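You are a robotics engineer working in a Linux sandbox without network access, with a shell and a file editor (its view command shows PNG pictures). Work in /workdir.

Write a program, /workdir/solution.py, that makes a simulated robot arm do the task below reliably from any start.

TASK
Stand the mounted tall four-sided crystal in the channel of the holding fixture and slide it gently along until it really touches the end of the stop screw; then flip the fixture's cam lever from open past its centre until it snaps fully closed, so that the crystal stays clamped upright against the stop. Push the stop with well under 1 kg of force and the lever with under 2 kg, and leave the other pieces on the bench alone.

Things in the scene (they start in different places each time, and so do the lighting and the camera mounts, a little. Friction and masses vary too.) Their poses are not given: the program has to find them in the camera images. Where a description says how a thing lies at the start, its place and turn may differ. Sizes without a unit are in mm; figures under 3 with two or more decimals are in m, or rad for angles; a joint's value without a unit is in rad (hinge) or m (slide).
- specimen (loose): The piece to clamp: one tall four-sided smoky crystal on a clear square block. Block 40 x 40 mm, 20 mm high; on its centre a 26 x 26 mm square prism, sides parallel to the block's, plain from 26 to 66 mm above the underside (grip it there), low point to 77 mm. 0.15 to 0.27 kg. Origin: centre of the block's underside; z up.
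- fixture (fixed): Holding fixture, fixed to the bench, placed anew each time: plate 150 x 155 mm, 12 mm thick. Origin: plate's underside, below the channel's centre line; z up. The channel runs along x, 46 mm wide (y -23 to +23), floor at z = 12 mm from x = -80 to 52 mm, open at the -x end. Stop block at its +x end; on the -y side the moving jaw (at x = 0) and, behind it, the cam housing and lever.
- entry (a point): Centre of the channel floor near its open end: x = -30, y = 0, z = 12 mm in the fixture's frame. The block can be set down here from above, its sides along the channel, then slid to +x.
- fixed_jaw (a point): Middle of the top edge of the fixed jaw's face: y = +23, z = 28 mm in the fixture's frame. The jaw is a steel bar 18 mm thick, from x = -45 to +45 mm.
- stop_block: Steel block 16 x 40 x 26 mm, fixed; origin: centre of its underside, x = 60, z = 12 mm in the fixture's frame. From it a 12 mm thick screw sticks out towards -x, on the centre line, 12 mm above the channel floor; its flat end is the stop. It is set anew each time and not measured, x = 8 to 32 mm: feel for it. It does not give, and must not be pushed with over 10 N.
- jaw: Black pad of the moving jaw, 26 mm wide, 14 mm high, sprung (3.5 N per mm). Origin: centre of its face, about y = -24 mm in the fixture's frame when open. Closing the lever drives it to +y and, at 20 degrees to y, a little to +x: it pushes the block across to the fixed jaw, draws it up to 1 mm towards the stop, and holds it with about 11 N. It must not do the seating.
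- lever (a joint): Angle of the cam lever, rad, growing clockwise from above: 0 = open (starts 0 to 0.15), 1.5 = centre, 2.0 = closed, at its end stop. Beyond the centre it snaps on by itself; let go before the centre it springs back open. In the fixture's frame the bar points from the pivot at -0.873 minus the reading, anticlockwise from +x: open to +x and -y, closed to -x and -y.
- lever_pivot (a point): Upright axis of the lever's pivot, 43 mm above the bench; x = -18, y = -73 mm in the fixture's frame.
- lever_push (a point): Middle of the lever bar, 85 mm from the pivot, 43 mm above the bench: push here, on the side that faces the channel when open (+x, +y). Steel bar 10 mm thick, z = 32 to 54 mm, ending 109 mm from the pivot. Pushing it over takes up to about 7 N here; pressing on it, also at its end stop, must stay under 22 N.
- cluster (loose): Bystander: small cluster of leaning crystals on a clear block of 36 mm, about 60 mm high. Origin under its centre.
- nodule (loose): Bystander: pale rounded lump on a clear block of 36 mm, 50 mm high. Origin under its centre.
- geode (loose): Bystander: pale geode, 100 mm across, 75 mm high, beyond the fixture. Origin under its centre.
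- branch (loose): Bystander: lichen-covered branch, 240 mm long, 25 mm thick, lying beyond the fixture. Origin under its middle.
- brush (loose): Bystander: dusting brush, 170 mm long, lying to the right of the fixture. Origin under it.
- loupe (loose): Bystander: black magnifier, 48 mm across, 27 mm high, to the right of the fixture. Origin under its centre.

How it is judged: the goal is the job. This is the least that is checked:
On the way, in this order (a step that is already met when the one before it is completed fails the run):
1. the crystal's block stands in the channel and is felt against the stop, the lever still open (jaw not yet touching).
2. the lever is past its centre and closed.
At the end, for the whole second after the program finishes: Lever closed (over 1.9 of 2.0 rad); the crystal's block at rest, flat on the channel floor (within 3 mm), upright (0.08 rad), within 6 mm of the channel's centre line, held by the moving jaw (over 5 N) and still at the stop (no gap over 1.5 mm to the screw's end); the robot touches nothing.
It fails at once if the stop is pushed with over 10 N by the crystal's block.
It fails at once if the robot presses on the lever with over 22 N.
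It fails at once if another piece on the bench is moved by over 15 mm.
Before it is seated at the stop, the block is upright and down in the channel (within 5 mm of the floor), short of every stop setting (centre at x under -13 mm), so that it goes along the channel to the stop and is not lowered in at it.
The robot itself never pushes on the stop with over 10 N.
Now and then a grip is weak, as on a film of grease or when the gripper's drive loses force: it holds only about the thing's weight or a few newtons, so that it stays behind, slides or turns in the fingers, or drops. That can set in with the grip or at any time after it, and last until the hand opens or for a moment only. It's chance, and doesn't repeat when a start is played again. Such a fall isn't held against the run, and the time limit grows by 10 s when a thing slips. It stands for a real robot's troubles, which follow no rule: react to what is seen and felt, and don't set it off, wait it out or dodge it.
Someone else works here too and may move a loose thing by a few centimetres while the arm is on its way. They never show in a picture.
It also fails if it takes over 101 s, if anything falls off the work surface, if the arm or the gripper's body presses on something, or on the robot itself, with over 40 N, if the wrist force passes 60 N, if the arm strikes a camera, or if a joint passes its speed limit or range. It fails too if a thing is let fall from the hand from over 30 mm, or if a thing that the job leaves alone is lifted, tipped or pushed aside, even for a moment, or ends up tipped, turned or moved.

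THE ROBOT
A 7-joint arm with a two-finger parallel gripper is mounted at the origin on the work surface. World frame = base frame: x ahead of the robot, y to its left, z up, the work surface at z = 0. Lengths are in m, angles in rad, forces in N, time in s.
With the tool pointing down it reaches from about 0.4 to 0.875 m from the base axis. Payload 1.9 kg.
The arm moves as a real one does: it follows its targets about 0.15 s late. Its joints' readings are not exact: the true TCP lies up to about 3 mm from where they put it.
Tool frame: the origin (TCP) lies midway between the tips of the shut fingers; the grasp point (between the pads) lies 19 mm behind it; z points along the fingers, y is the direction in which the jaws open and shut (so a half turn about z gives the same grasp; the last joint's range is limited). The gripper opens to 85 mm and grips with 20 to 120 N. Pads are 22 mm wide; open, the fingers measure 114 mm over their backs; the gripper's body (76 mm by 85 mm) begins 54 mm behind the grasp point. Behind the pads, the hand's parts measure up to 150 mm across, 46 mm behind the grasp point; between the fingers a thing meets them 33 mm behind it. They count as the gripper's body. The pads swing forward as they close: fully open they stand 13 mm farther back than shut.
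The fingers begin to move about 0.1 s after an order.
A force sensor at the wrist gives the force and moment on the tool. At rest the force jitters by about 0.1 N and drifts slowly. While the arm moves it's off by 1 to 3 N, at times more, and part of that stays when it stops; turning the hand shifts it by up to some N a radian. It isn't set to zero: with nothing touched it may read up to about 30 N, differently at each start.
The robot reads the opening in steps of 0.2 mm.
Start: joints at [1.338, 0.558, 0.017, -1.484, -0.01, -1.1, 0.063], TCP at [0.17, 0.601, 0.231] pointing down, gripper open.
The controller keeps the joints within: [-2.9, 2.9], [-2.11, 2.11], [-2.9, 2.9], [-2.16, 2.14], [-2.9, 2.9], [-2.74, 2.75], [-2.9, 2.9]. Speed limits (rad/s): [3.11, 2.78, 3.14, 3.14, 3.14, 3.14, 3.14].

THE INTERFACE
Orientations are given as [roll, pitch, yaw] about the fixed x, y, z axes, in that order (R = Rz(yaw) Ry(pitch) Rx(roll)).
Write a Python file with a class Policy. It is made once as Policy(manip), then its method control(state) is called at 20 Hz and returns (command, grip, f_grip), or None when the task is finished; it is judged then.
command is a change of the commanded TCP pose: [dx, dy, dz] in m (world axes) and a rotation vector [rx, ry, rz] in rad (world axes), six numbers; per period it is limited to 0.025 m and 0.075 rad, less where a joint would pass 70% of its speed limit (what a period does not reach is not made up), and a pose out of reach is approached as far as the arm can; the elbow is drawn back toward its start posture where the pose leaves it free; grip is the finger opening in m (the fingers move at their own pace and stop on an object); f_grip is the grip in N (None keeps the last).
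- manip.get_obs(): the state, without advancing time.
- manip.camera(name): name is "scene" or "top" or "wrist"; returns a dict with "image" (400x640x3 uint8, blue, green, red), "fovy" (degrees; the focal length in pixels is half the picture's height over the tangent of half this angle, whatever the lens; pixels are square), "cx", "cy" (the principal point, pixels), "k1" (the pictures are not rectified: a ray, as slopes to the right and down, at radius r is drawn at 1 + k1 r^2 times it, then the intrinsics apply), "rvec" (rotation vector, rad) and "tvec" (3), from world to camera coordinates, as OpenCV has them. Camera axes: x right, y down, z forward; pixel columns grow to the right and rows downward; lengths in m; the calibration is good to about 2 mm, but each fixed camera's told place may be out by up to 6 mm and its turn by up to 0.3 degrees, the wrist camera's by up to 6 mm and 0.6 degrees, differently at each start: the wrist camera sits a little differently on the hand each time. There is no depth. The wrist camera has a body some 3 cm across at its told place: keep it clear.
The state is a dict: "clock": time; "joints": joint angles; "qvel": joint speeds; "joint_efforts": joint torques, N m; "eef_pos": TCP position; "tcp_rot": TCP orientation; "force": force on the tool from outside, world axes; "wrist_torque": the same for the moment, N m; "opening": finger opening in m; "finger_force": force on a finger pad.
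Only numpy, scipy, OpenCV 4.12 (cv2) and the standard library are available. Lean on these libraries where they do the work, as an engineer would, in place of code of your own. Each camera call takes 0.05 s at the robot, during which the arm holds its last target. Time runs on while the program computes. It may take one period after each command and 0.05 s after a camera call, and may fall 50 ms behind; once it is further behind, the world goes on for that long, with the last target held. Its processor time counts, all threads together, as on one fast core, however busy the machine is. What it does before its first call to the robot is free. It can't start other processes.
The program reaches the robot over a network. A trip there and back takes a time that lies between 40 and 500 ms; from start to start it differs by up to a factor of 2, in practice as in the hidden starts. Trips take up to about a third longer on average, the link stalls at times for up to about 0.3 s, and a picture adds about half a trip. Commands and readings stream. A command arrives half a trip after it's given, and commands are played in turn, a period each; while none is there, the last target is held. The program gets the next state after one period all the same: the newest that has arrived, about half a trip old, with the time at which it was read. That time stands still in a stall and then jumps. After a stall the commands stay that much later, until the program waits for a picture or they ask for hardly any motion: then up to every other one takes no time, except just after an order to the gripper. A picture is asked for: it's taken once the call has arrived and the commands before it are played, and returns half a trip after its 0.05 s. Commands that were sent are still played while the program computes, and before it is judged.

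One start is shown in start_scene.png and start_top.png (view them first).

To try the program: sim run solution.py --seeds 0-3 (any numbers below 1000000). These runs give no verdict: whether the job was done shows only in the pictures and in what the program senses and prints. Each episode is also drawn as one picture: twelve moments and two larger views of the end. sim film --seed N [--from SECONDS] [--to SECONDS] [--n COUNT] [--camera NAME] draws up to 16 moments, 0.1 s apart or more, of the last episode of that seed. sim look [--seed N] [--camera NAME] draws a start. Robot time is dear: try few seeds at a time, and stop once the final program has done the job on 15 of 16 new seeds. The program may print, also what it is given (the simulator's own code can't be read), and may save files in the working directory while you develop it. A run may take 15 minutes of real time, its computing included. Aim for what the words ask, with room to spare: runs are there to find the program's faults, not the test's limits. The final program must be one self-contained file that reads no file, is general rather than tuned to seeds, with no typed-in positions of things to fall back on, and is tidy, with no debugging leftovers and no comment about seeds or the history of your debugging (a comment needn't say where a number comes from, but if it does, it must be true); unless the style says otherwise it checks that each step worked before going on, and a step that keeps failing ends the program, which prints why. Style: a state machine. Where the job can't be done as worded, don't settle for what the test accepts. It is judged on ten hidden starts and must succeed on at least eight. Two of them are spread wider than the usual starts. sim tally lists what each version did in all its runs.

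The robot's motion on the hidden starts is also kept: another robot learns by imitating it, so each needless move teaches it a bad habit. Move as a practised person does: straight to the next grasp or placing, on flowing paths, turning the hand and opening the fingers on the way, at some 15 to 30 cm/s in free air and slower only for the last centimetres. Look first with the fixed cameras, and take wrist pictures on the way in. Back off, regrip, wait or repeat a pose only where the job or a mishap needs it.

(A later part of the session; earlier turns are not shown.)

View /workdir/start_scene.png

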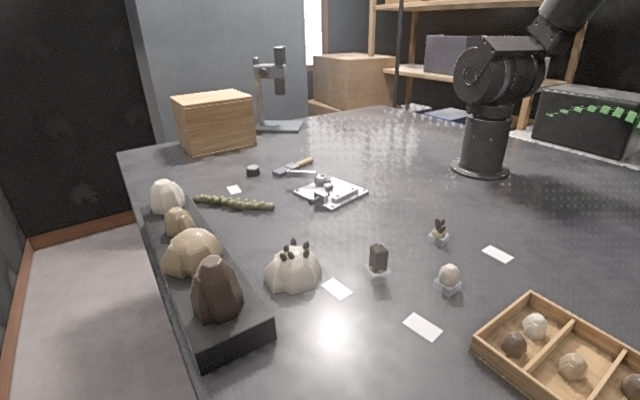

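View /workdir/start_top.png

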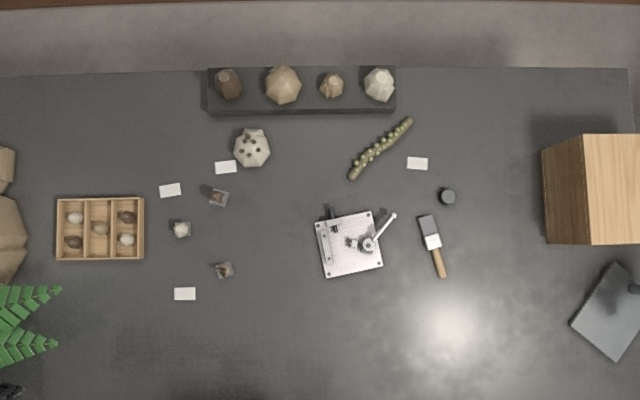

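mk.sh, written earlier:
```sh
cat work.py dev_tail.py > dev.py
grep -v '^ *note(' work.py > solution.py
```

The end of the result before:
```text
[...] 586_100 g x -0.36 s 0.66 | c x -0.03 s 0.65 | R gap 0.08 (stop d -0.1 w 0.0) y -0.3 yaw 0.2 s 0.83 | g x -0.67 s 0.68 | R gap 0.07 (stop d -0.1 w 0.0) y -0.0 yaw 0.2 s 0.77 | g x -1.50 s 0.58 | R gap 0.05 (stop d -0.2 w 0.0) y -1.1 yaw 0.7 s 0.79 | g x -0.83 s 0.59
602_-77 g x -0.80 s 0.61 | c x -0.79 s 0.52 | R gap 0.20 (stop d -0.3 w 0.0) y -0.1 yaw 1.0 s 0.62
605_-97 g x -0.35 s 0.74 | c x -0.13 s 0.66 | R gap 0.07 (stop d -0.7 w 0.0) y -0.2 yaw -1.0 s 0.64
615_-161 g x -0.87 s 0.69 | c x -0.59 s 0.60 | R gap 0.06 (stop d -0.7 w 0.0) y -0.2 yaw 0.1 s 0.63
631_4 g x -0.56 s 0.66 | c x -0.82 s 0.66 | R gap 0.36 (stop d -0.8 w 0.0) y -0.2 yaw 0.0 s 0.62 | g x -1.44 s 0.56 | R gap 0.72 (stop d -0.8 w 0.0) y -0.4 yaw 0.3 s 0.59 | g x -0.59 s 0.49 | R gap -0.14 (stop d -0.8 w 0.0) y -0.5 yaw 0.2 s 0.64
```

```bash
cd /workdir; wc work.py; cat -n work.py | sed -n 1,420p
```

```bash
cd /workdir; cat -n work.py | sed -n 421,800p
```

```bash
cd /workdir; cat -n work.py | sed -n 801,1300p; cat dev_tail.py mk.sh
```

```text
  878  5249 42771 work.py
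     1	"""Seat the tall crystal against the fixture's stop screw and close the cam lever."""
     2	from collections import Counter, deque
     3	from functools import cached_property
     4	from itertools import product
     5	
     6	import cv2
     7	import numpy as np
     8	from scipy.optimize import least_squares
     9	from scipy.signal import find_peaks
    10	from scipy.spatial import ConvexHull
    11	from scipy.spatial.transform import Rotation
    12	
    13	cv2.setNumThreads(1)
    14	MM = 1e-3
    15	
    16	
    17	# ---------------------------------------------------------------- frames
    18	
    19	def frame(position, yaw=0.0):
    20	    """Upright frame as a 4 x 4 matrix."""
    21	    pose = np.eye(4)
    22	    pose[:2, :2] = [[np.cos(yaw), -np.sin(yaw)], [np.sin(yaw), np.cos(yaw)]]
    23	    pose[:3, 3] = position
    24	    return pose
    25	
    26	
    27	def nudged(pose, step):
    28	    """The pose moved by a shift and a rotation vector in its own axes."""
    29	    change = np.eye(4)
    30	    change[:3, :3] = cv2.Rodrigues(np.array(step[3:], float))[0]
    31	    change[:3, 3] = step[:3]
    32	    return pose @ change
    33	
    34	
    35	def to_world(pose, points):
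    36	    return np.asarray(points) @ pose[:3, :3].T + pose[:3, 3]
    37	
    38	
    39	def to_local(pose, points):
    40	    return (np.asarray(points) - pose[:3, 3]) @ pose[:3, :3]
    41	
    42	
    43	def yaw_of(pose):
    44	    return np.arctan2(pose[1, 0], pose[0, 0])
    45	
    46	
    47	def lean(pose):
    48	    """Angle between the pose's z axis and the vertical."""
    49	    return np.arccos(min(pose[2, 2], 1.0))
    50	
    51	
    52	def wrap(angle, period=2 * np.pi):
    53	    return (angle + period / 2) % period - period / 2
    54	
    55	
    56	def tool_pose(state):
    57	    pose = frame(state["eef_pos"])
    58	    pose[:3, :3] = Rotation.from_euler("xyz", state["tcp_rot"]).as_matrix()
    59	    return pose
    60	
    61	
    62	# ---------------------------------------------------------------- shapes (given in mm)
    63	
    64	def rectangle(x0, x1, y0, y1, z):
    65	    return [(x0, y0, z), (x1, y0, z), (x1, y1, z), (x0, y1, z)]
    66	
    67	
    68	def square(half, z):
    69	    return rectangle(-half, half, -half, half, z)
    70	
    71	
    72	def circle(x, y, z, radius):
    73	    return [(x + radius * np.cos(a), y + radius * np.sin(a), z) for a in np.arange(12) * np.pi / 6]
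    74	
    75	
    76	def ring(corners):
    77	    return list(zip(corners, corners[1:] + corners[:1]))
    78	
    79	
    80	def solid(corners):
    81	    """Convex body as its face planes."""
    82	    return ConvexHull(np.array(corners) * MM).equations
    83	
    84	
    85	class Outline:
    86	    """The edges of a thing as points with tangents, and the convex bodies that can hide them."""
    87	
    88	    def __init__(self, edges, spacing, solids=()):
    89	        points, tangents = [], []
    90	        for a, b in np.array(edges, float):
    91	            length = np.linalg.norm(b - a)
    92	            count = max(1, round(length / spacing))
    93	            points += [a + (b - a) * (i + 0.5) / count for i in range(count)]
    94	            tangents += [(b - a) / length] * count
    95	        self.points, self.tangents, self.solids = np.array(points) * MM, np.array(tangents), solids
    96	
    97	    def seen_from(self, eye):
    98	        rays = eye - self.points
    99	        seen = np.ones(len(rays), bool)
   100	        for planes in self.solids:
   101	            outside = self.points @ planes[:, :3].T + planes[:, 3] + 0.2 * MM
   102	            rate = rays @ planes[:, :3].T + 1e-12
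   103	            enter = np.where(rate < 0, -outside / rate, 0).max(1).clip(0)
   104	            leave = np.where(rate > 0, -outside / rate, 1).min(1)
   105	            seen &= enter >= leave
   106	        return self.points[seen], self.tangents[seen]
   107	
   108	
   109	RIM, APEX = square(12.7, 66.3), square(2.6, 77)
   110	CRYSTAL = Outline(
   111	    ring(RIM) + ring(APEX) + list(zip(RIM, APEX)) + list(zip(square(12.7, 22), RIM))
   112	    + ring(square(19.8, 19.8)) + ring(square(19.8, 0)) + list(zip(square(19.8, 0), square(19.8, 20))), 3,
   113	    (solid(square(12.7, 20) + RIM + APEX), solid(square(19.8, 0) + square(19.8, 19.8))))
   114	
   115	PLATE = rectangle(-80, 70, -105, 50, 12)
   116	FIXED_JAW = rectangle(-45, 45, 23, 41, 28)
   117	STOP_BLOCK = rectangle(52, 68, -20, 20, 38)
   118	BOLTS = [circle(x, y, 13, 5) for x in (-70.5, 60.5) for y in (-96, 42.5)]
   119	CAM_HOUSING = circle(-18, -73, 12, 24) + circle(-18, -73, 54, 24)
   120	FIXTURE = Outline(
   121	    sum(map(ring, [PLATE, FIXED_JAW, STOP_BLOCK, *BOLTS]), [])
   122	    + [((34, y, 24), (50, y, 24)) for y in (-6, 6)] + [((-13, -24, 27), (13, -24, 27))], 4,
   123	    (solid(STOP_BLOCK + rectangle(52, 68, -20, 20, 12)), solid(FIXED_JAW + rectangle(-45, 45, 23, 41, 12)),
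   124	     solid(CAM_HOUSING)))
   125	
   126	PIVOT = np.array([-18, -73, 0]) * MM
   127	LEVER = Outline([((30, y, 54), (96, y, 54)) for y in (-5, 5)] + [((30, y, 32), (96, y, 32)) for y in (-5, 5)],
   128	                3, (solid(rectangle(20, 109, -5, 5, 32) + rectangle(20, 109, -5, 5, 54)),))
   129	
   130	
   131	def lever_frame(reading):
   132	    """The lever in the fixture's frame: x along the bar, y towards the face that is pushed."""
   133	    return frame(PIVOT, -0.873 - reading)
   134	
   135	
   136	# Silhouette of the fully open pads in the tool frame, as the wrist camera sees it.
   137	PADS = Outline([edge for s in (-1, 1) for edge in (
   138	    ((10.2, s * 44, -16.5), (10.2, s * 49.5, -16.5)), ((7, s * 42.7, -16.5), (-7, s * 42.7, -16.5)),
   139	    ((-10.2, s * 42.9, -20), (-10.2, s * 42.9, -40)))] + [((10.2, 50.1, -17), (10.2, 50.1, -27))], 1.2)
   140	
   141	
   142	# ---------------------------------------------------------------- pictures
   143	
   144	def sample(image, pixels):
   145	    """Bilinear values at an array of pixel positions; zero outside the image."""
   146	    grid = pixels.reshape(len(pixels), -1, 2).astype(np.float32)
   147	    values = cv2.remap(image, grid, None, cv2.INTER_LINEAR)
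   148	    return values.reshape(pixels.shape[:-1] + image.shape[2:])
   149	
   150	
   151	class Picture:
   152	    """A camera image with its calibration; `mount` corrects the camera's told pose."""
   153	
   154	    def __init__(self, shot, mount=np.eye(4)):
   155	        self.image = shot["image"].astype(np.float32)
   156	        self.focal = len(self.image) / 2 / np.tan(np.radians(shot["fovy"]) / 2)
   157	        self.centre = np.array([shot["cx"], shot["cy"]])
   158	        self.k1 = shot["k1"]
   159	        self.camera = np.linalg.inv(nudged(np.eye(4), np.r_[shot["tvec"], shot["rvec"]])) @ mount
   160	        self.eye = self.camera[:3, 3]
   161	
   162	    def project(self, points):
   163	        local = to_local(self.camera, points)
   164	        slope = local[..., :2] / np.maximum(local[..., 2:], 0.01)
   165	        r2 = np.minimum((slope ** 2).sum(-1, keepdims=True), 2.0)
   166	        return slope * (1 + self.k1 * r2) * self.focal + self.centre
   167	
   168	    def on_plane(self, pixels, height):
   169	        """Where the rays through the pixels meet a level plane."""
   170	        drawn = (np.asarray(pixels, float).reshape(-1, 1, 2) - self.centre) / self.focal
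   171	        slope = cv2.undistortPoints(drawn, np.eye(3), np.array([self.k1, 0, 0, 0]))[:, 0]
   172	        rays = np.c_[slope, np.ones(len(slope))] @ self.camera[:3, :3].T
   173	        return self.eye + rays * (height - self.eye[2]) / rays[:, 2:]
   174	
   175	    @cached_property
   176	    def grey(self):
   177	        return cv2.cvtColor(self.image, cv2.COLOR_BGR2GRAY)
   178	
   179	    @cached_property
   180	    def warmth(self):
   181	        """Red over blue against the bench's own tint: stone and wood are warm, steel and bench are not."""
   182	        smooth = cv2.GaussianBlur(self.image, (0, 0), 0.8)
   183	        warmth = (smooth[..., 2] - smooth[..., 0]) / (smooth[..., 1] + 15)
   184	        return warmth - np.median(warmth[80:330:4, 120:520:4])
   185	
   186	    @cached_property
   187	    def layers(self):
   188	        return np.dstack([cv2.GaussianBlur(self.grey, (0, 0), 0.7), 150 * self.warmth])
   189	
   190	    @cached_property
   191	    def grain(self):
   192	        """Edge direction as (cos, sin) of twice its angle, saturating with the contrast."""
   193	        gx, gy = (cv2.Sobel(self.layers, cv2.CV_32F, *d, scale=1 / 8) for d in ((1, 0), (0, 1)))
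   194	        parts = [p[..., 0] + p[..., 1] for p in (gx * gx - gy * gy, 2 * gx * gy, gx * gx + gy * gy)]
   195	        return cv2.GaussianBlur(np.dstack(parts[:2]) / (parts[2][..., None] + 9), (0, 0), 0.9)
   196	
   197	    def normals(self, points, tangents):
   198	        along = self.project(points + MM * tangents) - self.project(points)
   199	        return along[:, ::-1] * (1, -1) / (np.linalg.norm(along, axis=1, keepdims=True) + 1e-9)
   200	
   201	    def search(self, outline, pose, shifts, turns=(0.0,)):
   202	        """The best of a grid of shifts (world axes) and turns (own z axis) of the pose, and its score."""
   203	        best = (None, -np.inf)
   204	        for turn in turns:
   205	            trial = pose @ frame((0, 0, 0), turn)
   206	            points, tangents = outline.seen_from(to_local(trial, self.eye))
   207	            points = to_world(trial, points)
   208	            nx, ny = self.normals(points, tangents @ trial[:3, :3].T).T
   209	            grain = sample(self.grain, self.project(points + shifts[:, None]))
   210	            scores = (grain[..., 0] @ (nx * nx - ny * ny) + grain[..., 1] @ (2 * nx * ny)) / len(points)
   211	            if scores.max() > best[1]:
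   212	                best = (frame(shifts[scores.argmax()]) @ trial, scores.max())
   213	        return best
   214	
   215	    def edge_offsets(self, pixels, normals, reach):
   216	        """Distance along each normal to the clearest edge nearby, and whether there is one."""
   217	        steps = np.arange(-reach - 1, reach + 1.1, 0.5)
   218	        across = pixels[:, None] + steps[:, None] * normals[:, None]
   219	        along = (normals[:, ::-1] * (1, -1))[:, None]
   220	        profile = sum(sample(self.layers, across + k * along) for k in (-2, -1, 0, 1, 2)) / 5
   221	        slope = np.linalg.norm(profile[:, 2:] - profile[:, :-2], axis=2)
   222	        before, here, after = slope[:, :-2], slope[:, 1:-1], slope[:, 2:]
   223	        steps = steps[2:-2]
   224	        merit = np.where((here > before) & (here >= after), here / (1 + (steps / reach) ** 2), 0)
   225	        peak = np.arange(len(pixels)), merit.argmax(1)
   226	        bend = np.maximum(2 * here[peak] - before[peak] - after[peak], 1e-6)
   227	        offsets = steps[peak[1]] + 0.25 * (after[peak] - before[peak]) / bend
   228	        return offsets, merit[peak] > 1.5
   229	
   230	    def refine(self, outline, pose, spread):
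   231	        """Fit the outline to the edges, within the spread expected in each of the pose's six freedoms.
   232	        Returns the pose and the share of the outline that lies on an edge."""
   233	        points, tangents = outline.seen_from(to_local(pose, self.eye))
   234	        pixels = self.project(to_world(pose, points))
   235	        inside = ((pixels > 5) & (pixels < np.array(self.grey.shape[::-1]) - 6)).all(1)
   236	        if inside.sum() < len(points) / 3:
   237	            return pose, 0.0
   238	        points, tangents, spread = points[inside], tangents[inside], np.array(spread)
   239	        normals = self.normals(to_world(pose, points), tangents @ pose[:3, :3].T)
   240	        step = np.zeros(6)
   241	
   242	        def drawn(step):
   243	            return self.project(to_world(nudged(pose, step * spread), points))
   244	
   245	        def misfit(step):
   246	            return np.r_[((drawn(step) - edges) * normals).sum(1)[found] / 0.5, step]
   247	
   248	        for reach in (3, 2, 2):
   249	            pixels = drawn(step)
   250	            offsets, found = self.edge_offsets(pixels, normals, reach)
   251	            edges = pixels + offsets[:, None] * normals
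   252	            step = least_squares(misfit, step, loss="cauchy", f_scale=1.5, max_nfev=6).x
   253	        return nudged(pose, step * spread), (abs(misfit(step)[:-6]) < 2).sum() / len(points)
   254	
   255	
   256	def grid(*axes):
   257	    """All combinations of x, y and z shifts, each given as (reach, step) in mm."""
   258	    ranges = [np.arange(-(reach // step), reach // step + 1) * step for reach, step in axes]
   259	    return np.array(list(product(*ranges, *[[0]] * (3 - len(axes))))) * MM
   260	
   261	
   262	# ---------------------------------------------------------------- finding things
   263	
   264	WARM = 0.05  # warmth above which a pixel is stone or wood
   265	FIXED = 1e-6  # spread of a freedom that a fit must leave alone
   266	QUARTER_TURN = np.radians(np.arange(-45, 45, 6))
   267	
   268	
   269	def calibrate_wrist(picture, tool):
   270	    """The wrist camera's mounting error, from where the open pads appear; None if they are not made out."""
   271	    seen, _ = picture.search(PADS, tool, grid((9, 0.75), (9, 0.75), (8, 2)) @ tool[:3, :3].T)
   272	    seen, support = picture.refine(PADS, seen, (0.002, 0.002, 0.003, FIXED, FIXED, 0.005))
   273	    if support < 0.45:
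   274	        return None
   275	    return np.linalg.inv(picture.camera) @ tool @ np.linalg.inv(seen) @ picture.camera
   276	
   277	
   278	def find_fixture(top):
   279	    """Match a drawing of the fixture to a plan view of the reachable bench."""
   280	    cell, half = 3 * MM, 56
   281	    xs, ys = np.arange(0.2, 1.0, cell), np.arange(-0.6, 0.6, cell)
   282	    plan = sample(top.grey, top.project(np.stack(np.broadcast_arrays(xs, ys[:, None], 0.012), -1)))
   283	    lever = to_world(lever_frame(0.07), np.array(rectangle(20, 109, -5, 5, 0)) * MM) / MM
   284	    drawing = np.zeros((2 * half + 1,) * 2, np.float32)
   285	    for shape, shade in [(PLATE, 1.0), (lever, 0.8), (rectangle(20, 52, -6, 6, 0), 0.0),
   286	                         (rectangle(-13, 13, -32, -24, 0), 0.0), *[(bolt, 0.0) for bolt in BOLTS]]:
   287	        corners = (np.array(shape)[:, :2] * MM / cell + half) * 16
   288	        cv2.fillPoly(drawing, [corners.round().astype(np.int32)], shade, shift=4)
   289	
   290	    def band(image):
   291	        return cv2.GaussianBlur(image, (0, 0), 1) - cv2.GaussianBlur(image, (0, 0), 5)
   292	
   293	    plan, drawing, matches = band(plan), band(drawing), []
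   294	    for degrees in range(-42, 43, 6):
   295	        template = cv2.warpAffine(drawing, cv2.getRotationMatrix2D((half, half), -degrees, 1), drawing.shape)
   296	        _, score, _, (i, j) = cv2.minMaxLoc(cv2.matchTemplate(plan, template, cv2.TM_CCOEFF_NORMED))
   297	        matches.append((score, xs[i + half], ys[j + half], np.radians(degrees)))
   298	    _, x, y, yaw = max(matches)
   299	    pose, support = top.refine(FIXTURE, frame((x, y, 0), yaw), (0.005, 0.005, FIXED, FIXED, FIXED, 0.06))
   300	    return pose if support > 0.45 else None
   301	
   302	
   303	def warm_spots(picture, near, radius):
   304	    """Places of the warm patches of about the prism's size within a radius of a point."""
   305	    size = 0.009 * picture.focal / (picture.eye[2] - 0.055) / 2
   306	    warmth = cv2.pyrDown(np.clip(picture.warmth, 0, 0.25) * (picture.grey > 20))
   307	    blobs = cv2.GaussianBlur(warmth, (0, 0), size) - cv2.GaussianBlur(warmth, (0, 0), 2 * size)
   308	    rows, columns = np.nonzero((blobs == cv2.dilate(blobs, np.ones((5, 5)))) & (blobs > 0.012))
   309	    if not len(rows):
   310	        return []
   311	    spots = picture.on_plane(2 * np.c_[columns, rows], 0.055) * (1, 1, 0)
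   312	    return spots[np.hypot(*(spots[:, :2] - near[:2]).T) < radius]
   313	
   314	
   315	def silhouette(picture, pose, corners, origin=(0, 0), shape=None):
   316	    """Mask of a convex body, in the whole picture or in a window of it."""
   317	    pixels = picture.project(to_world(pose, np.array(corners) * MM)) - origin
   318	    hull = cv2.convexHull(pixels.round().astype(np.int32))
   319	    return cv2.fillConvexPoly(np.zeros(shape or picture.grey.shape, np.uint8), hull, 1) > 0
   320	
   321	
   322	def prism_cover(picture, pose):
   323	    """Warm share of the prism's silhouette, less that of the space around it."""
   324	    prism, gap, space = (square(12, 26) + square(12, 66), square(18, 15) + square(18, 76),
   325	                         square(26, 15) + square(26, 80))
   326	    pixels = picture.project(to_world(pose, np.array(space) * MM)).clip(0).astype(int)
   327	    (left, top), (right, bottom) = pixels.min(0), pixels.max(0)
   328	    warm = picture.warmth[top:bottom, left:right] > WARM
   329	    if not warm.size:
   330	        return 0.0
   331	    prism, gap, space = (silhouette(picture, pose, c, (left, top), warm.shape) for c in (prism, gap, space))
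   332	    return max((warm & prism).sum() / (prism.sum() + 1) - (warm & space & ~gap).sum() / ((space & ~gap).sum() + 1), 0)
   333	
   334	
   335	def find_crystal(top, scene):
   336	    """The standing crystal's rough pose, or None: placed from above and told from its neighbours from the side."""
   337	    spots = [(prism_cover(top, frame(spot)), spot) for spot in warm_spots(top, np.zeros(2), 0.88)]
   338	    spots = [(cover * prism_cover(scene, frame(spot)) ** 0.5, spot) for cover, spot in spots if cover > 0.2]
   339	    best, likeness = None, 0.17
   340	    for _, spot in sorted(spots, key=lambda item: -item[0])[:4]:
   341	        pose, _ = scene.search(CRYSTAL, frame(spot), grid((18, 2), (18, 2)), QUARTER_TURN[::2])
   342	        pose, score = scene.search(CRYSTAL, pose, grid((3, 1), (3, 1)), np.radians(np.arange(-9, 10, 3)))
   343	        score *= prism_cover(scene, pose) * prism_cover(top, frame(spot))
   344	        if score > likeness:
   345	            best, likeness = frame(spot, yaw_of(pose)), score
   346	    return best
   347	
   348	
   349	def locate_crystal(wrist, near, floors):
   350	    """The crystal's pose from the wrist, or None; `floors(spot)` gives the heights it could stand at."""
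   351	    spots = [(prism_cover(wrist, frame(spot)), spot) for spot in warm_spots(wrist, near, 0.12)]
   352	    best, likeness = None, 0.35
   353	    for _, spot in sorted(spots, key=lambda item: -item[0])[:3]:
   354	        for floor in floors(spot):
   355	            roof = wrist.on_plane(wrist.project(spot + (0, 0, 0.055)), floor + 0.055)[0]
   356	            pose = frame((*roof[:2], floor))
   357	            pose, _ = wrist.search(CRYSTAL, pose, grid((10.5, 1.5), (7.5, 1.5)), QUARTER_TURN)
   358	            pose, support = wrist.refine(CRYSTAL, pose, (0.003, 0.003, FIXED, FIXED, FIXED, 0.1))
   359	            score = support * prism_cover(wrist, pose) ** 0.5 if support > 0.55 else 0
   360	            note("sighted", pose[:3, 3], support, score)
   361	            if score > likeness:
   362	                best, likeness = pose, score
   363	        if likeness > 0.65:
   364	            break
   365	    return best
   366	
   367	
   368	def locate_fixture(wrist, rough):
   369	    pose, _ = wrist.search(FIXTURE, rough, grid((18, 1.5), (18, 1.5)), (-0.012, 0, 0.012))
   370	    pose, support = wrist.refine(FIXTURE, pose, (0.003, 0.003, 0.004, FIXED, FIXED, 0.02))
   371	    note("fixture", pose[:3, 3], rough[:3, 3], support)
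   372	    return pose if support > 0.4 else None
   373	
   374	
   375	def locate_between_pads(wrist, expected):
   376	    """The gripped crystal, taken to be upright and at the expected height; and how well it fits."""
   377	    pose, _ = wrist.search(CRYSTAL, expected, grid((4, 0.4), (0.8, 0.4)) @ expected[:3, :3].T)
   378	    return wrist.refine(CRYSTAL, pose, (0.001, 0.0005, FIXED, FIXED, FIXED, FIXED))
   379	
   380	
   381	def locate_slipped(wrist, expected):
   382	    """The gripped crystal after it has slid or swung between the pads; None if it is not made out."""
   383	    grip = frame((0, 0, 0.05))
   384	    shifts = grid((8, 1), (0, 1), (15, 1.5)) @ expected[:3, :3].T - (0, 0, 0.015)
   385	    trials = [wrist.search(CRYSTAL, nudged(expected @ grip, (0, 0, 0, 0, swing, 0)) @ np.linalg.inv(grip), shifts)
   386	              for swing in np.radians(np.arange(-21, 22, 3))]
   387	    pose = max(trials, key=lambda item: item[1])[0]
   388	    pose, support = wrist.refine(CRYSTAL, pose, (0.002, 0.0005, 0.002, FIXED, 0.03, FIXED))
   389	    note("slipped", to_local(expected, pose[:3, 3]) * 1e3, np.degrees(lean(pose)), support)
   390	    return pose if support > 0.4 else None
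   391	
   392	
   393	def stop_range(wrist, fixture):
   394	    """Between which fixture x the end of the dark screw lies; its whole travel if the picture is unclear."""
   395	    xs, around = np.arange(6, 34.1, 0.1), np.linspace(-1.1, 1.1, 15)
   396	    rim = np.stack(np.broadcast_arrays(xs[:, None], 6 * np.sin(around), 24 + 6 * np.cos(around)), -1)
   397	    on, off = (sample(wrist.grey, wrist.project(to_world(fixture, (rim + (dx, 0, 0)) * MM))) for dx in (0.6, -0.6))
   398	    contrast = np.mean((off - on) / (off + on + 20), axis=1)
   399	    peaks = xs[find_peaks(contrast, height=0.6 * contrast.max(), distance=10)[0]]
   400	    note("stop", peaks, contrast.max())
   401	    if contrast.max() < 0.1 or not len(peaks):
   402	        return 8 * MM, 32 * MM
   403	    return (peaks.min() - 0.6) * MM, (peaks.max() - 0.6) * MM  # contact comes a little short of the rim seen
   404	
   405	
   406	def read_lever(wrist, fixture):
   407	    """The lever's angle, or None if it is not made out."""
   408	    scores = [(wrist.search(LEVER, fixture @ lever_frame(reading), np.zeros((1, 3)))[1], reading)
   409	              for reading in np.arange(-0.05, 2.1, 0.01)]
   410	    score, reading = max(scores)
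   411	    note("lever", reading, score)
   412	    return reading if score > 0.25 else None
   413	
   414	
   415	def find_obstacles(picture, crystal):
   416	    """Bench positions of the warm things in the picture other than the crystal."""
   417	    warm = (picture.warmth > WARM) & (picture.grey > 40)
   418	    warm &= ~silhouette(picture, crystal, square(27, 0) + square(22, 80))
   419	    size = max(3, round(0.008 * picture.focal / picture.eye[2]))
   420	    warm = cv2.morphologyEx(warm.astype(np.uint8), cv2.MORPH_OPEN, np.ones((size, size)))
```

```text
   421	    rows, columns = np.nonzero(warm[::size, ::size])
   422	    return picture.on_plane(size * np.c_[columns, rows], 0.04) if len(rows) else np.empty((0, 3))
   423	
   424	
   425	def clearance(points, a, b):
   426	    """Least distance in plan from the points to the stretch from a to b."""
   427	    offsets, along = points[:, :2] - a[:2], b[:2] - a[:2]
   428	    share = np.clip(offsets @ along / (along @ along + 1e-12), 0, 1)
   429	    return np.linalg.norm(offsets - share[:, None] * along, axis=1).min(initial=1.0)
   430	
   431	
   432	# ---------------------------------------------------------------- the job
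   433	
   434	PERIOD = 0.05
   435	TRAVEL, NEAR, SLIDE, TURN = 0.27, 0.13, 0.025, 1.2  # m/s in free air, near things, in the channel; rad/s
   436	FLOOR = 0.012            # the channel's floor above the bench
   437	ENTRY = np.array([-0.030, -0.0005, FLOOR])  # midway between the jaws
   438	HALF_BLOCK = 0.020
   439	GRASP_HEIGHT = 0.033     # fingertips above the block's underside
   440	LOOK_HEIGHT = 0.105      # fingertips above the block's underside for the picture before a grasp
   441	HOVER_HEIGHT = 0.052     # the carried block's underside above the bench ...
   442	CROWDED_HEIGHT = 0.080   # ... and where a bystander is near the way
   443	OPENING = 0.048
   444	WRIST_RANGE = 2.5        # how far the hand may be turned from the arm's plane
   445	GRIP_FORCE = 40.0
   446	SENSOR_TO_STOP = 0.20    # from the wrist sensor down to where the block meets the screw
   447	STAND_OFF = 0.0043       # creep from here: on slowing down, sticking joints can jerk the hand on by 2.5 mm
   448	TRIES = 5
   449	DOWN = np.diag([1.0, -1.0, -1.0, 1.0])  # between an upright frame and the tool's
   450	
   451	
   452	class Failure(Exception):
   453	    """The job cannot go on."""
   454	
   455	
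   456	class Policy:
   457	    """State machine. A state is a generator of motion commands that returns the next state."""
   458	
   459	    def __init__(self, manip):
   460	        self.manip = manip
   461	        self.state = None
   462	        self.readings = deque(maxlen=15)  # the latest distinct forces and moments
   463	        self.fresh = True              # whether a new reading has come this period
   464	        self.target = None             # commanded x, y, z and yaw of the hand, which points down
   465	        self.grip = 0.085
   466	        self.delay = None              # from giving a command to reading its effect
   467	        self.mount = np.eye(4)         # the wrist camera's true pose in its told one
   468	        self.camera_to_tool = None
   469	        self.fixture = self.crystal = self.obstacles = None
   470	        self.held = None               # the crystal's pose in the tool frame
   471	        self.unloaded = None           # force and moment readings with nothing touched
   472	        self.stop = None               # bounds on the screw's end, fixture x
   473	        self.entered = False           # whether the block has come down at the entry
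   474	        self.skim = 1.8 * MM           # the sliding block's clearance over the floor
   475	        self.overreach = 2 * MM        # how far past the seen stop to feel for it
   476	        self.felt = False              # whether the block was felt against the stop
   477	        self.machine = self.run()
   478	
   479	    def control(self, state):
   480	        self.read(state)
   481	        command = next(self.machine, None)
   482	        return None if command is None else (command, self.grip, GRIP_FORCE)
   483	
   484	    def run(self):
   485	        step, visits, trouble = self.survey, Counter(), None
   486	        try:
   487	            while step:
   488	                visits[step] += 1
   489	                if visits[step] > TRIES:
   490	                    raise Failure(f"'{step.__name__}' was tried {TRIES} times; last trouble: {trouble}")
   491	                note("STATE", step.__name__, self.state["clock"])
   492	                step, problem = yield from step()
   493	                if problem:
   494	                    trouble = problem
   495	                    print(f"{self.state['clock']:.1f} s: {problem}")
   496	            print("Done: the crystal is clamped against the stop.")
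   497	        except Failure as failure:
   498	            print(f"Stopped: {failure}.")
   499	
   500	    # ------------------------------------------------------------ sensing
   501	
   502	    def read(self, state):
   503	        self.fresh = self.state is None or state["clock"] > self.state["clock"]
   504	        if self.fresh:
   505	            self.state = state
   506	            self.readings.append(np.r_[state["force"], state["wrist_torque"]])
   507	
   508	    def look(self, camera="wrist"):
   509	        shot = self.manip.camera(camera)
   510	        self.readings.clear()
   511	        self.state = None
   512	        self.read(self.manip.get_obs())
   513	        return Picture(shot, self.mount) if camera == "wrist" else Picture(shot)
   514	
   515	    def tare(self):
   516	        self.unloaded = np.median(self.readings, axis=0)
   517	
   518	    def load(self):
   519	        return np.mean(list(self.readings)[-2:], axis=0) - self.unloaded
   520	
   521	    def push(self):
   522	        """Force of the block along the channel, taken from the moment, which is the quieter reading."""
   523	        return self.load()[3:] @ self.fixture[:3, 1] / SENSOR_TO_STOP
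   524	
   525	    def holding(self):
   526	        return 0.0235 < self.state["opening"] < 0.029
   527	
   528	    def weak(self):
   529	        return self.state["finger_force"] < 0.7 * GRIP_FORCE
   530	
   531	    def block(self):
   532	        """Where the held block's underside is, in the fixture's frame."""
   533	        return to_local(self.fixture, (tool_pose(self.state) @ self.held)[:3, 3])
   534	
   535	    def on_fixture(self, point):
   536	        x, y, _ = to_local(self.fixture, point)
   537	        return -0.09 < x < 0.08 and -0.115 < y < 0.06
   538	
   539	    def in_channel(self, pose):
   540	        x, y, z = to_local(self.fixture, pose[:3, 3])
   541	        askew = wrap(yaw_of(pose) - yaw_of(self.fixture), np.pi / 2)
   542	        return -0.06 < x < 0.016 and abs(y) < 0.006 and abs(z - FLOOR) < 0.004 and abs(askew) < 0.2
   543	
   544	    def floors(self, spot):
   545	        return self.fixture[2, 3] + np.array((FLOOR, 0.028) if self.on_fixture(spot) else (0.0,))
   546	
   547	    # ------------------------------------------------------------ moving
   548	
   549	    def advance(self, change):
   550	        self.target = self.target + change
   551	        return np.r_[change[:3], 0, 0, change[3]]
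   552	
   553	    def move(self, *legs, until=None, ease=9):
   554	        """Flow through legs of (x, y, z and yaw; speed), with corners and ends rounded over `ease` periods.
   555	        Returns whether `until` cut it short."""
   556	        path = [self.target]
   557	        for goal, speed in legs:
   558	            way = goal - path[-1]
   559	            periods = int(max(np.linalg.norm(way[:3]) / speed, abs(way[3]) / TURN) / PERIOD) + 1
   560	            path += list(np.linspace(path[-1], goal, periods + 1)[1:])
   561	        window = np.hanning(ease + 2)[1:-1]
   562	        for change in np.transpose([np.convolve(axis, window / window.sum()) for axis in np.diff(path, axis=0).T]):
   563	            if until and until():
   564	                return True
   565	            yield self.advance(change)
   566	        return False
   567	
   568	    def creep(self, direction, distance, overrun, until):
   569	        """Feel along a direction, so slowly that the hand runs on by only `overrun` before a touch is read.
   570	        Returns whether `until` came true."""
   571	        step = overrun / self.delay * PERIOD
   572	        end = self.state["clock"] + 3 + 1.5 * distance / step * PERIOD
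   573	        while distance > 0 and self.state["clock"] < end:
   574	            if until():
   575	                return True
   576	            lead = (self.target[:3] - self.state["eef_pos"]) @ direction
   577	            size = step if self.fresh and lead < overrun + 1.5 * MM else 0.0  # no running ahead of a late link
   578	            distance -= size
   579	            yield self.advance(np.r_[direction, 0] * size)
   580	        return (yield from self.wait(self.delay, until))
   581	
   582	    def wait(self, seconds, until=None):
   583	        end = self.state["clock"] + seconds
   584	        while self.state["clock"] < end:
   585	            if until and until():
   586	                return True
   587	            yield np.zeros(6)
   588	        return False
   589	
   590	    def fingers(self, opening, rise=0.0):
   591	        """Order an opening and give the fingers the time to get there, raising the hand's target meanwhile."""
   592	        self.grip = opening
   593	        for share in (0.5, 0.5, 0, 0, 0, 0):
   594	            yield self.advance(np.array([0, 0, share * rise, 0]))
   595	
   596	    def above(self, pose, height, yaw):
   597	        return np.r_[pose[:3, 3] + (0, 0, height), yaw]
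   598	
   599	    def placing(self, point):
   600	        """The hand's target that puts the held block at a point of the fixture, square to the channel."""
   601	        tool = frame((0, 0, 0), yaw_of(self.fixture)) @ DOWN
   602	        return np.r_[to_world(self.fixture, point) - to_world(tool, self.held[:3, 3]), yaw_of(self.fixture)]
   603	
   604	    def grasp_yaw(self):
   605	        """Of the ways to take the prism, one with room for the fingers and little turning."""
   606	        work, centre = yaw_of(self.fixture), self.crystal[:3, 3]
   607	        obstacles = np.r_[self.obstacles, to_world(self.fixture, np.array(CAM_HOUSING) * MM)]
   608	
   609	        def cost(yaw):
   610	            span = 0.04 * frame(centre, yaw)[:3, 1]
   611	            cramped = max(0.022 - clearance(obstacles, centre - span, centre + span), 0)
   612	            return 400 * cramped + abs(yaw - self.target[3]) + 1.3 * abs(yaw - work)
   613	
   614	        yaws = work + wrap(yaw_of(self.crystal) - work, np.pi / 2) + np.array([-1, 0, 1]) * np.pi / 2
   615	        if self.in_channel(self.crystal):
   616	            return yaws[1]
   617	        return min(yaws[abs(yaws - np.arctan2(centre[1], centre[0])) < WRIST_RANGE], key=cost)
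   618	
   619	    # ------------------------------------------------------------ states
   620	
   621	    def survey(self):
   622	        """Find the fixture and the crystal with the fixed cameras, and calibrate the wrist camera."""
   623	        top = self.look("top")
   624	        start = self.state["clock"]
   625	        scene, wrist = self.look("scene"), self.look()
   626	        trip = ((self.state["clock"] - start) / 2 - PERIOD) / 1.5
   627	        self.delay = np.clip(trip, 0.1, 0.6) + 0.23
   628	        tool = tool_pose(self.state)
   629	        self.target = np.r_[tool[:3, 3], yaw_of(tool)]
   630	        mount = calibrate_wrist(wrist, tool)
   631	        self.fixture, self.crystal = find_fixture(top), find_crystal(top, scene)
   632	        note("delay", self.delay)
   633	        for name, found in (("fingers", mount), ("fixture", self.fixture), ("crystal", self.crystal)):
   634	            if found is None:
   635	                yield from self.wait(0.2)
   636	                return self.survey, f"cannot make out the {name}"
   637	        self.mount = mount
   638	        self.camera_to_tool = np.linalg.inv(wrist.camera @ mount) @ tool
   639	        self.obstacles = find_obstacles(top, self.crystal)
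   640	        return self.approach, None
   641	
   642	    def approach(self):
   643	        """Go over the crystal and take its exact pose from the wrist."""
   644	        self.grip = OPENING
   645	        goal = self.above(self.crystal, LOOK_HEIGHT, self.grasp_yaw())
   646	        rise = [(np.r_[self.target[:2], goal[2], self.target[3]], NEAR)] if self.target[2] < goal[2] else []
   647	        yield from self.move(*rise, (goal, TRAVEL))
   648	        wrist = self.look()
   649	        crystal = locate_crystal(wrist, self.crystal[:3, 3], self.floors)
   650	        if crystal is None:
   651	            return self.search, "the crystal is not standing where it was seen"
   652	        note("moved", (crystal - self.crystal)[:3, 3] * 1e3, np.degrees(wrap(yaw_of(crystal) - yaw_of(self.crystal), np.pi / 2)))
   653	        self.crystal = crystal
   654	        kept = np.hypot(*(self.obstacles - crystal[:3, 3])[:, :2].T) > 0.03
   655	        self.obstacles = np.r_[self.obstacles[kept], find_obstacles(wrist, crystal)]
   656	        return self.grasp, None
   657	
   658	    def search(self):
   659	        """Look for a crystal that has been lost: from higher up, then with the fixed cameras."""
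   660	        self.grip = OPENING
   661	        yield from self.wait(0.2)
   662	        yield from self.move((np.r_[self.target[:2], 0.19, self.target[3]], NEAR))
   663	        crystal = locate_crystal(self.look(), self.crystal[:3, 3], self.floors)
   664	        if crystal is None:
   665	            aside = self.target[:2] * 0.42 / np.hypot(*self.target[:2])
   666	            yield from self.move((np.r_[aside, 0.25, self.target[3]], TRAVEL))
   667	            crystal = find_crystal(self.look("top"), self.look("scene"))
   668	        if crystal is None:
   669	            raise Failure("the crystal is nowhere to be seen standing")
   670	        self.crystal = crystal
   671	        return self.approach, None
   672	
   673	    def grasp(self):
   674	        """Come down around the prism and close on it."""
   675	        yaw = self.grasp_yaw()
   676	        goal = self.above(self.crystal, GRASP_HEIGHT, yaw)
   677	        legs = [(goal, SLIDE)]
   678	        if self.target[2] > goal[2] + 0.045:
   679	            legs = [(goal + (0, 0, 0.055, 0), NEAR), (goal + (0, 0, 0.008, 0), NEAR), (goal, SLIDE)]
   680	        self.tare()
   681	        if (yield from self.move(*legs, until=lambda: self.load()[2] > 12, ease=7)):
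   682	            return self.approach, "the fingers met something on the way down"
   683	        yield from self.fingers(0.0, rise=2 * MM)  # halts the sinking arm, which would press the block on the bench
   684	        wrist = self.look()
   685	        yield from self.wait(self.delay, lambda: not self.weak())
   686	        tool = wrist.camera @ self.camera_to_tool
   687	        offset = to_local(tool, self.crystal[:3, 3]) * (1, 0, 1)
   688	        crystal, support = locate_between_pads(wrist, tool @ frame(offset) @ DOWN)
   689	        self.held = np.linalg.inv(tool) @ crystal
   690	        self.held[1, 3] = 0.0
   691	        note("grip", self.state["opening"], self.state["finger_force"], offset * 1e3, self.held[:3, 3] * 1e3, support)
   692	        if not self.holding() or support < 0.4:
   693	            return self.approach, "the fingers did not close on the prism"
   694	        if self.weak():
   695	            yield from self.fingers(OPENING)
   696	            return self.grasp, "the grip is weak"
   697	        return (self.unload if self.entered and self.in_channel(self.crystal) else self.carry), None
   698	
   699	    def carry(self):
   700	        """Lift the crystal and take it over the channel's entry."""
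   701	        goal = self.placing((*ENTRY[:2], HOVER_HEIGHT))
   702	        lift = np.r_[self.target[:2], max(goal[2], self.target[2] + 0.045), self.target[3]]
   703	        if clearance(self.obstacles, lift, goal) < 0.055:
   704	            lift[2] = max(lift[2], goal[2] + CROWDED_HEIGHT - HOVER_HEIGHT)
   705	        over = np.r_[goal[:2], lift[2], goal[3]]
   706	        note("carry", lift, clearance(self.obstacles, lift, goal))
   707	        legs = [(lift, 0.16), (over, TRAVEL)] + [(goal, NEAR)] * int(lift[2] > goal[2])
   708	        if (yield from self.move(*legs, until=self.lost)):
   709	            return self.approach, "the crystal slipped out of the fingers"
   710	        return self.align, None
   711	
   712	    def lost(self):
   713	        """Whether the fingers are empty; as long as they are not, keeps track of the crystal's place."""
   714	        if self.holding():
   715	            spot = self.state["eef_pos"]
   716	            self.crystal = frame((*spot[:2], self.floors(spot).max()), self.state["tcp_rot"][2])
   717	        return self.state["opening"] < 0.02
   718	
   719	    def align(self):
   720	        """Measure the fixture, the stop and the crystal's place in the hand, all in one wrist picture."""
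   721	        wrist = self.look()
   722	        if self.lost():
   723	            return self.approach, "the crystal slipped out of the fingers"
   724	        tool = wrist.camera @ self.camera_to_tool
   725	        fixture = locate_fixture(wrist, self.fixture)
   726	        crystal, support = locate_between_pads(wrist, tool @ self.held)
   727	        shift = to_local(tool @ self.held, crystal[:3, 3])
   728	        note("held", shift * 1e3, support)
   729	        slipped = support < 0.4 or abs(shift[0]) > 0.7 * MM
   730	        if slipped:
   731	            crystal = locate_slipped(wrist, tool @ self.held)
   732	        if fixture is None or crystal is None:
   733	            yield from self.wait(0.2)
   734	            return self.align, "cannot make out the fixture and the crystal in the hand"
   735	        # The block was picked up from the same bench, so it shares the error in the fixture's height.
   736	        sight = to_world(crystal, (0, 0, 0.04)) - wrist.eye
   737	        crystal[:3, 3] += sight / sight[2] * (fixture - self.fixture)[2, 3]
   738	        self.fixture, self.stop = fixture, stop_range(wrist, fixture)
   739	        self.held = np.linalg.inv(tool) @ crystal
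   740	        self.held[1, 3] = 0.0
   741	        self.tare()
   742	        if slipped or self.weak():
   743	            return self.set_down, "the crystal is not held firmly"
   744	        return self.slide, None
   745	
   746	    def set_down(self):
   747	        """Feel for the channel's floor with a crystal that has shifted, so that it can be taken afresh."""
   748	        def landed():
   749	            self.tare()
   750	            return self.load()[2] > 2.0 or self.lost()
   751	
   752	        doubt = 5 * MM
   753	        down = self.placing(ENTRY + (0, 0, HALF_BLOCK * np.sin(lean(DOWN @ self.held)) + doubt))
   754	        over = np.r_[down[:2], self.target[2], down[3]]
   755	        if not (yield from self.move((over, NEAR), (down, SLIDE), until=lambda: self.load()[2] > 5 or self.lost())):
   756	            yield from self.creep(np.array([0, 0, -1]), 1.6 * doubt, 0.7 * MM, landed)
   757	        note("floor", self.block() * 1e3, self.load())
   758	        self.entered, self.felt = True, False
   759	        if self.lost():
   760	            return self.approach, "the crystal slipped out of the fingers"
   761	        return self.release, None
   762	
   763	    def unload(self):
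   764	        """Ease a block that was gripped in the channel off the floor: dragged under load it would jam."""
   765	        floor = self.state["eef_pos"][2]
   766	        for rise in (5 * MM, 7 * MM):  # the joints stick for some millimetres when they reverse
   767	            yield from self.move((np.r_[self.target[:2], floor + rise, self.target[3]], NEAR), ease=1)
   768	            if (yield from self.wait(self.delay + 0.5, lambda: self.state["eef_pos"][2] > floor + 1.5 * MM)):
   769	                self.readings.clear()
   770	                yield from self.wait(0.2)
   771	                self.tare()
   772	                return self.slide, None
   773	        return self.release, "the block does not come free of the floor"
   774	
   775	    def slide(self):
   776	        """Lower the block between the jaws, run it along the channel and feel the last bit to the stop."""
   777	        def level(x, rise):
   778	            return self.placing((x, ENTRY[1], FLOOR + rise))
   779	
   780	        def rubbing():
   781	            return self.load()[2] > 3 + max(self.push(), 0)
   782	
   783	        def upset():
   784	            return rubbing() or self.weak() or self.lost()
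   785	
   786	        def touching():
   787	            nonlocal drag
   788	            drag = min(drag, self.push())
   789	            return self.push() > drag + threshold or upset()
   790	
   791	        near, far = np.array(self.stop) - HALF_BLOCK
   792	        along, (x, _, z) = self.fixture[:3, 0], self.block()
   793	        self.felt, drag = False, 1.0
   794	        if z > FLOOR + 0.02:
   795	            start = ENTRY[0]
   796	            legs = [(level(start, 0.024), 0.09), (level(start, 0.009), 0.09), (level(start, 0.004), SLIDE)]
   797	        else:
   798	            start = min(x, near - 0.016)
   799	            legs = [(level(start, 0.0045), SLIDE)]
   800	        legs += [(level(near - 7.5 * MM, self.skim + 0.5 * MM), min(SLIDE, (near - start) / 1.2)),
```

```text
   801	                 (level(near - STAND_OFF, self.skim), SLIDE / 3)]
   802	        held_up = yield from self.move(*legs, until=lambda: self.push() > 3 or upset(), ease=7)
   803	        for threshold in () if held_up else (1.0, 1.8):
   804	            left = (level(far + self.overreach, self.skim) - self.target)[:3] @ along
   805	            if not (yield from self.creep(along, left, 0.5 * MM, touching)) or upset():
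   806	                break
   807	            self.felt = yield from self.wait(self.delay + 0.1, lambda: self.push() > drag + 1.8)
   808	            if self.felt:
   809	                break
   810	        if self.block()[2] > FLOOR + 0.01 and not self.lost():
   811	            yield from self.move((self.placing((*ENTRY[:2], HOVER_HEIGHT)), NEAR), ease=3)
   812	            return self.align, "the block was disturbed on its way into the channel"
   813	        self.entered = True
   814	        if self.lost():
   815	            return self.approach, "the crystal slipped out of the fingers"
   816	        note("stop felt", self.felt, self.block() * 1e3, near * 1e3, self.push(), drag, self.load(), self.state["finger_force"])
   817	        if held_up or upset():
   818	            self.felt = False
   819	            self.skim = min(self.skim + 0.4 * MM * rubbing(), 2.4 * MM)
   820	            return self.release, "the block rubbed in the channel or the grip gave way"
   821	        if not self.felt:
   822	            self.overreach += 1.5 * MM
   823	            return self.release, "the stop was not felt"
   824	        return self.release, None
   825	
   826	    def release(self):
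   827	        """Let go, and see whether the block stands at the stop."""
   828	        expected = self.fixture @ frame((*self.block()[:2], FLOOR))
   829	        yield from self.fingers(OPENING)
   830	        wrist = self.look()
   831	        pose, _ = wrist.search(CRYSTAL, expected, grid((9.6, 0.8), (4.8, 0.8)), np.radians((-6, -3, 0, 3, 6)))
   832	        pose, support = wrist.refine(CRYSTAL, pose, (0.002, 0.002, FIXED, FIXED, FIXED, 0.05))
   833	        gap = np.mean(self.stop) - HALF_BLOCK - to_local(self.fixture, pose[:3, 3])[0]
   834	        note("released", to_local(self.fixture, pose[:3, 3]) * 1e3, np.degrees(yaw_of(pose) - yaw_of(self.fixture)), support, gap * 1e3)
   835	        self.crystal = pose
   836	        if support < 0.4 or not self.in_channel(pose):
   837	            return self.approach, "the crystal is not standing in the channel"
   838	        if self.felt and gap < 1.2 * MM + np.ptp(self.stop) / 2:
   839	            return self.flip, None
   840	        return self.grasp, f"the block stands {gap / MM:.1f} mm short of the stop" if self.felt else None
   841	
   842	    def flip(self):
   843	        """Rise, drop in behind the lever with the fingers shut, sweep it past its centre and leave upwards."""
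   844	        def beside(reading, side, height):
   845	            return np.r_[to_world(self.fixture @ lever_frame(reading), (0.083, side, height)), self.target[3]]
   846	
   847	        def watch():
   848	            if self.target[2] > clear[2] - 0.006:
   849	                self.grip = 0.0
   850	            return np.linalg.norm(self.load()[:3]) > 17
   851	
   852	        clear = np.r_[self.target[:2], max(self.fixture[2, 3] + 0.107, self.target[2]), self.target[3]]
   853	        legs = [(clear, 0.18), (beside(0, 0.034, 0.085), TRAVEL), (beside(0, 0.032, 0.037), NEAR)]
   854	        legs += [(beside(reading, 0.018, 0.037), 0.1) for reading in np.linspace(0, 1.8, 10)]
   855	        legs += [(beside(1.78, 0.018, 0.075), 0.16), (beside(1.45, 0.018, 0.135), 0.2)]
   856	        self.tare()
   857	        if (yield from self.move(*legs, until=watch)):
   858	            yield from self.move((np.r_[self.state["eef_pos"], self.target[3]], TRAVEL), (legs[-1][0], NEAR), ease=1)
   859	            return self.check, "the lever resisted"
   860	        return self.check, None
   861	
   862	    def check(self):
   863	        """See that the lever has snapped shut with the crystal still at the stop."""
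   864	        wrist = self.look()
   865	        fixture = locate_fixture(wrist, self.fixture)
   866	        fixture = self.fixture if fixture is None else fixture
   867	        reading = read_lever(wrist, fixture)
   868	        yield np.zeros(6)
   869	        if reading is None or reading < 1.8:
   870	            return self.flip, "the lever is not closed"
   871	        clamped = fixture @ frame((to_local(self.fixture, self.crystal[:3, 3])[0], 0.003, FLOOR))
   872	        pose, _ = wrist.search(CRYSTAL, clamped, grid((6, 0.75), (3, 0.75)))
   873	        pose, support = wrist.refine(CRYSTAL, pose, (0.002, 0.002, FIXED, FIXED, FIXED, 0.05))
   874	        gap = self.stop[0] - HALF_BLOCK - to_local(fixture, pose[:3, 3])[0]
   875	        note("final", to_local(fixture, pose[:3, 3]) * 1e3, gap * 1e3, support)
   876	        if support < 0.35 or gap > 1.5 * MM:
   877	            raise Failure("the lever is closed, but the crystal is not seen at the stop")
   878	        return None, None

import pickle, os
np.set_printoptions(precision=3,suppress=True,linewidth=200)
def note(*a):
    print('  .',*[round(float(x),3) if isinstance(x,(float,np.floating)) else x for x in a])
_P=Policy
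class Tap:
    def __init__(s,m,pol): s.m=m;s.pol=pol
    def get_obs(s): return s.m.get_obs()
    def camera(s,n):
        d=s.m.camera(n);s.pol.put(('pic',dict(d,name=n,st=s.m.get_obs())));return d
class Policy(_P):
    def __init__(s,m):
        s.buf=[];s.f=None;s.log=[];super().__init__(Tap(m,s))
    def put(s,x):
        s.buf.append(x)
        if s.f is None and s.fixture is not None:
            name='%d_%d'%tuple(s.fixture[:2,3]*1e3);print('  . file',name);s.f=open(f'/workdir/data/run_{name}.pkl','wb')
        if s.f:
            for b in s.buf: pickle.dump(b,s.f)
            s.f.flush();s.buf=[]
    def control(s,st):
        r=super().control(st)
        e=dict(st=st,q=s.target.copy(),grip=s.grip,step=s.machine.gi_frame.f_locals['step'].__name__ if s.machine.gi_frame else '',fx=s.fixture,held=s.held,mount=s.mount,c2t=s.camera_to_tool,unl=s.unloaded,stop=s.stop)
        s.put(('log',e));s.log.append(e)
        if r is None:
            sl=[x['st'] for x in s.log if x['step'] in('slide','release')];ref=sl[2:];fl=[x['st'] for x in s.log if x['step']=='flip']
            if sl and ref and fl: print('  . PEAK push',max((x['wrist_torque']-ref[0]['wrist_torque'])@s.fixture[:3,1]/.2 for x in sl[-45:]).round(1),'floor',max((x['force']-ref[0]['force'])[2] for x in sl).round(1),'lever',max(np.linalg.norm(x['force']-fl[3]['force']) for x in fl).round(1))
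        return r
cat work.py dev_tail.py > dev.py
grep -v '^ *note(' work.py > solution.py
```

```bash
cd /workdir; cat t9.py; python3 - <<'E'
s=open('work.py').read()
s=s.replace('''        pose, _ = wrist.search(CRYSTAL, expected, grid((9.6, 0.8), (4.8, 0.8)), np.radians((-6, -3, 0, 3, 6)))
        pose, support = wrist.refine(CRYSTAL, pose, (0.002, 0.002, FIXED, FIXED, FIXED, 0.05))
        gap = np.mean(self.stop) - HALF_BLOCK - to_local(self.fixture, pose[:3, 3])[0]
''','''        pose, _ = wrist.search(CRYSTAL, expected, grid((9.6, 0.8), (4.8, 0.8)), np.radians((-6, -3, 0, 3, 6)))
        pose, support = wrist.refine(CRYSTAL, pose, (0.002, 0.002, FIXED, FIXED, FIXED, 0.05))
        gap = self.gap(wrist, self.fixture, pose)
''')
s=s.replace("if self.felt and gap < 1.2 * MM + np.ptp(self.stop) / 2:","if self.felt and gap < SEATED:")
s=s.replace('''        gap = self.stop[0] - HALF_BLOCK - to_local(fixture, pose[:3, 3])[0]
''','''        gap = self.gap(wrist, fixture, pose)
''')
s=s.replace("if support < 0.35 or gap > 1.5 * MM:","if support < 0.35 or gap > SEATED:")
s=s.replace('''    def on_fixture(self, point):''','''    def gap(self, wrist, fixture, crystal):
        """The least gap there can be between the block and the screw, seen in one picture if possible."""
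        near, far = stop_range(wrist, fixture)
        if far - near > 1.5 * MM or not self.stop[0] - 2 * MM < near < self.stop[1] + 2 * MM:
            near = self.stop[0]
        return near - HALF_BLOCK - to_local(fixture, crystal[:3, 3])[0]

    def on_fixture(self, point):''')
s=s.replace("TRIES = 5\n","SEATED = 0.0015          # a gap to the screw that looks smaller than this is within the camera's error\nTRIES = 7\n")
s=s.replace("self.creep(along, left, 0.5 * MM, touching)","self.creep(along, left, 0.45 * MM, touching)")
open('work.py','w').write(s)
E
sh mk.sh; sim run dev.py --seeds 13-14 | grep -v -E "STATE|\. fixture|delay|carry \[|lever 2"
```

```text
import dev,glob
from rv import *
import rv
dev.note=lambda *a:0
for f in sorted(glob.glob('data/run_*')):
    n=f[9:-4];out=[]
    for w,e,e2 in frames(n):
        fx=e2['fx']
        if e['step']=='release':
            s=stop_range(w,fx);pose,_=w.search(CRYSTAL,fx@frame((e['q'][:3]-fx[:3,3])@fx[:3,:3]*[1,0,0]+[0,0,.012]),grid((9.6,.8),(4.8,.8)),np.radians((-3,0,3)));pose,su=w.refine(CRYSTAL,pose,(.002,.002,FIXED,FIXED,FIXED,.05))
            out.append('R gap %.2f (stop d %.1f w %.1f) y %.1f yaw %.1f s %.2f'%((s[0]-.02-to_local(fx,pose[:3,3])[0])*1e3,(s[0]-e2['stop'][0])*1e3,np.ptp(s)*1e3,to_local(fx,pose[:3,3])[1]*1e3,np.degrees(yaw_of(pose)-yaw_of(fx)),su))
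        if e['step'] in('grasp','carry') and e2['held'] is not None and e['grip']==0:
            tool=w.camera@e2['c2t'];h=frame((0,0,e2['held'][2,3]))@DOWN;h[0,3]=e2['held'][0,3];c,su=locate_between_pads(w,tool@h);out.append('%s x %.2f s %.2f'%(e['step'][0],to_local(tool,c[:3,3])[0]*1e3,su))
    print(n,' | '.join(out))
seed 13: ran (26.54 s, 0.53 s of it while the program computed)
  peaks (forces smoothed over 0.04 s; joint_speed as a share of its limit): {'wrist_N': 24.49, 'joint_speed': 0.18}; upsets: ['specimen was moved 32 mm at 3.5 s']
  printed:
      . file 577_-71
      . sighted [ 0.52  0.31 -0.  ] 0.471 0
      . sighted [0.417 0.286 0.   ] 0.771 0.627
      . sighted [0.498 0.412 0.   ] 0.443 0
      . moved [-25.012 -29.899   0.   ] -2.565
      . grip 0.026 43.988 [ 0.222  0.    33.252] [-0.113  0.    33.252] 0.678
      . held [-0.184  0.158  0.   ] 0.556
      . stop [15.9] 0.506
      . stop felt True [-5.164 -0.258 14.469] -4.7 2.478 -0.068 [-2.53  -0.477 -1.633 -0.031  0.495  0.008] 40.561
      . stop [15.] 0.399
      . released [-5.678 -0.023 12.   ] -0.464 0.608 0.078
      . stop [14.9] 0.567
      . final [-5.528  3.814 12.   ] -0.172 0.735
    Done: the crystal is clamped against the stop.
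      . PEAK push 3.6 floor 1.1 lever 10.2
seed 14: ran (21.98 s, 0.47 s of it while the program computed)
  peaks (forces smoothed over 0.04 s; joint_speed as a share of its limit): {'wrist_N': 9.86, 'joint_speed': 0.24}
  printed:
      . file 631_4
      . sighted [0.525 0.123 0.   ] 0.913 0.913
      . moved [ 0.339 -0.748  0.   ] 1.999
      . grip 0.026 40.71 [-0.198 -0.    33.655] [-0.611  0.    33.655] 0.667
      . held [-0.268  0.208  0.   ] 0.594
      . stop [30.5] 0.328
      . stop felt True [ 9.013 -0.334 13.818] 9.9 1.714 -0.123 [-1.226  0.35   0.288  0.012  0.351 -0.006] 39.422
      . stop [29.7] 0.338
      . released [ 8.424 -0.279 12.   ] 0.296 0.552 0.676
      . stop [31.] 0.357
      . final [10.217  3.46  12.   ] 0.183 0.822
    Done: the crystal is clamped against the stop.
      . PEAK push 5.4 floor 3.5 lever 10.5
seed 13 drawn, picture: /workdir/pics/film_45_13.png
seed 14 drawn, picture: /workdir/pics/film_45_14.png
2 run
```

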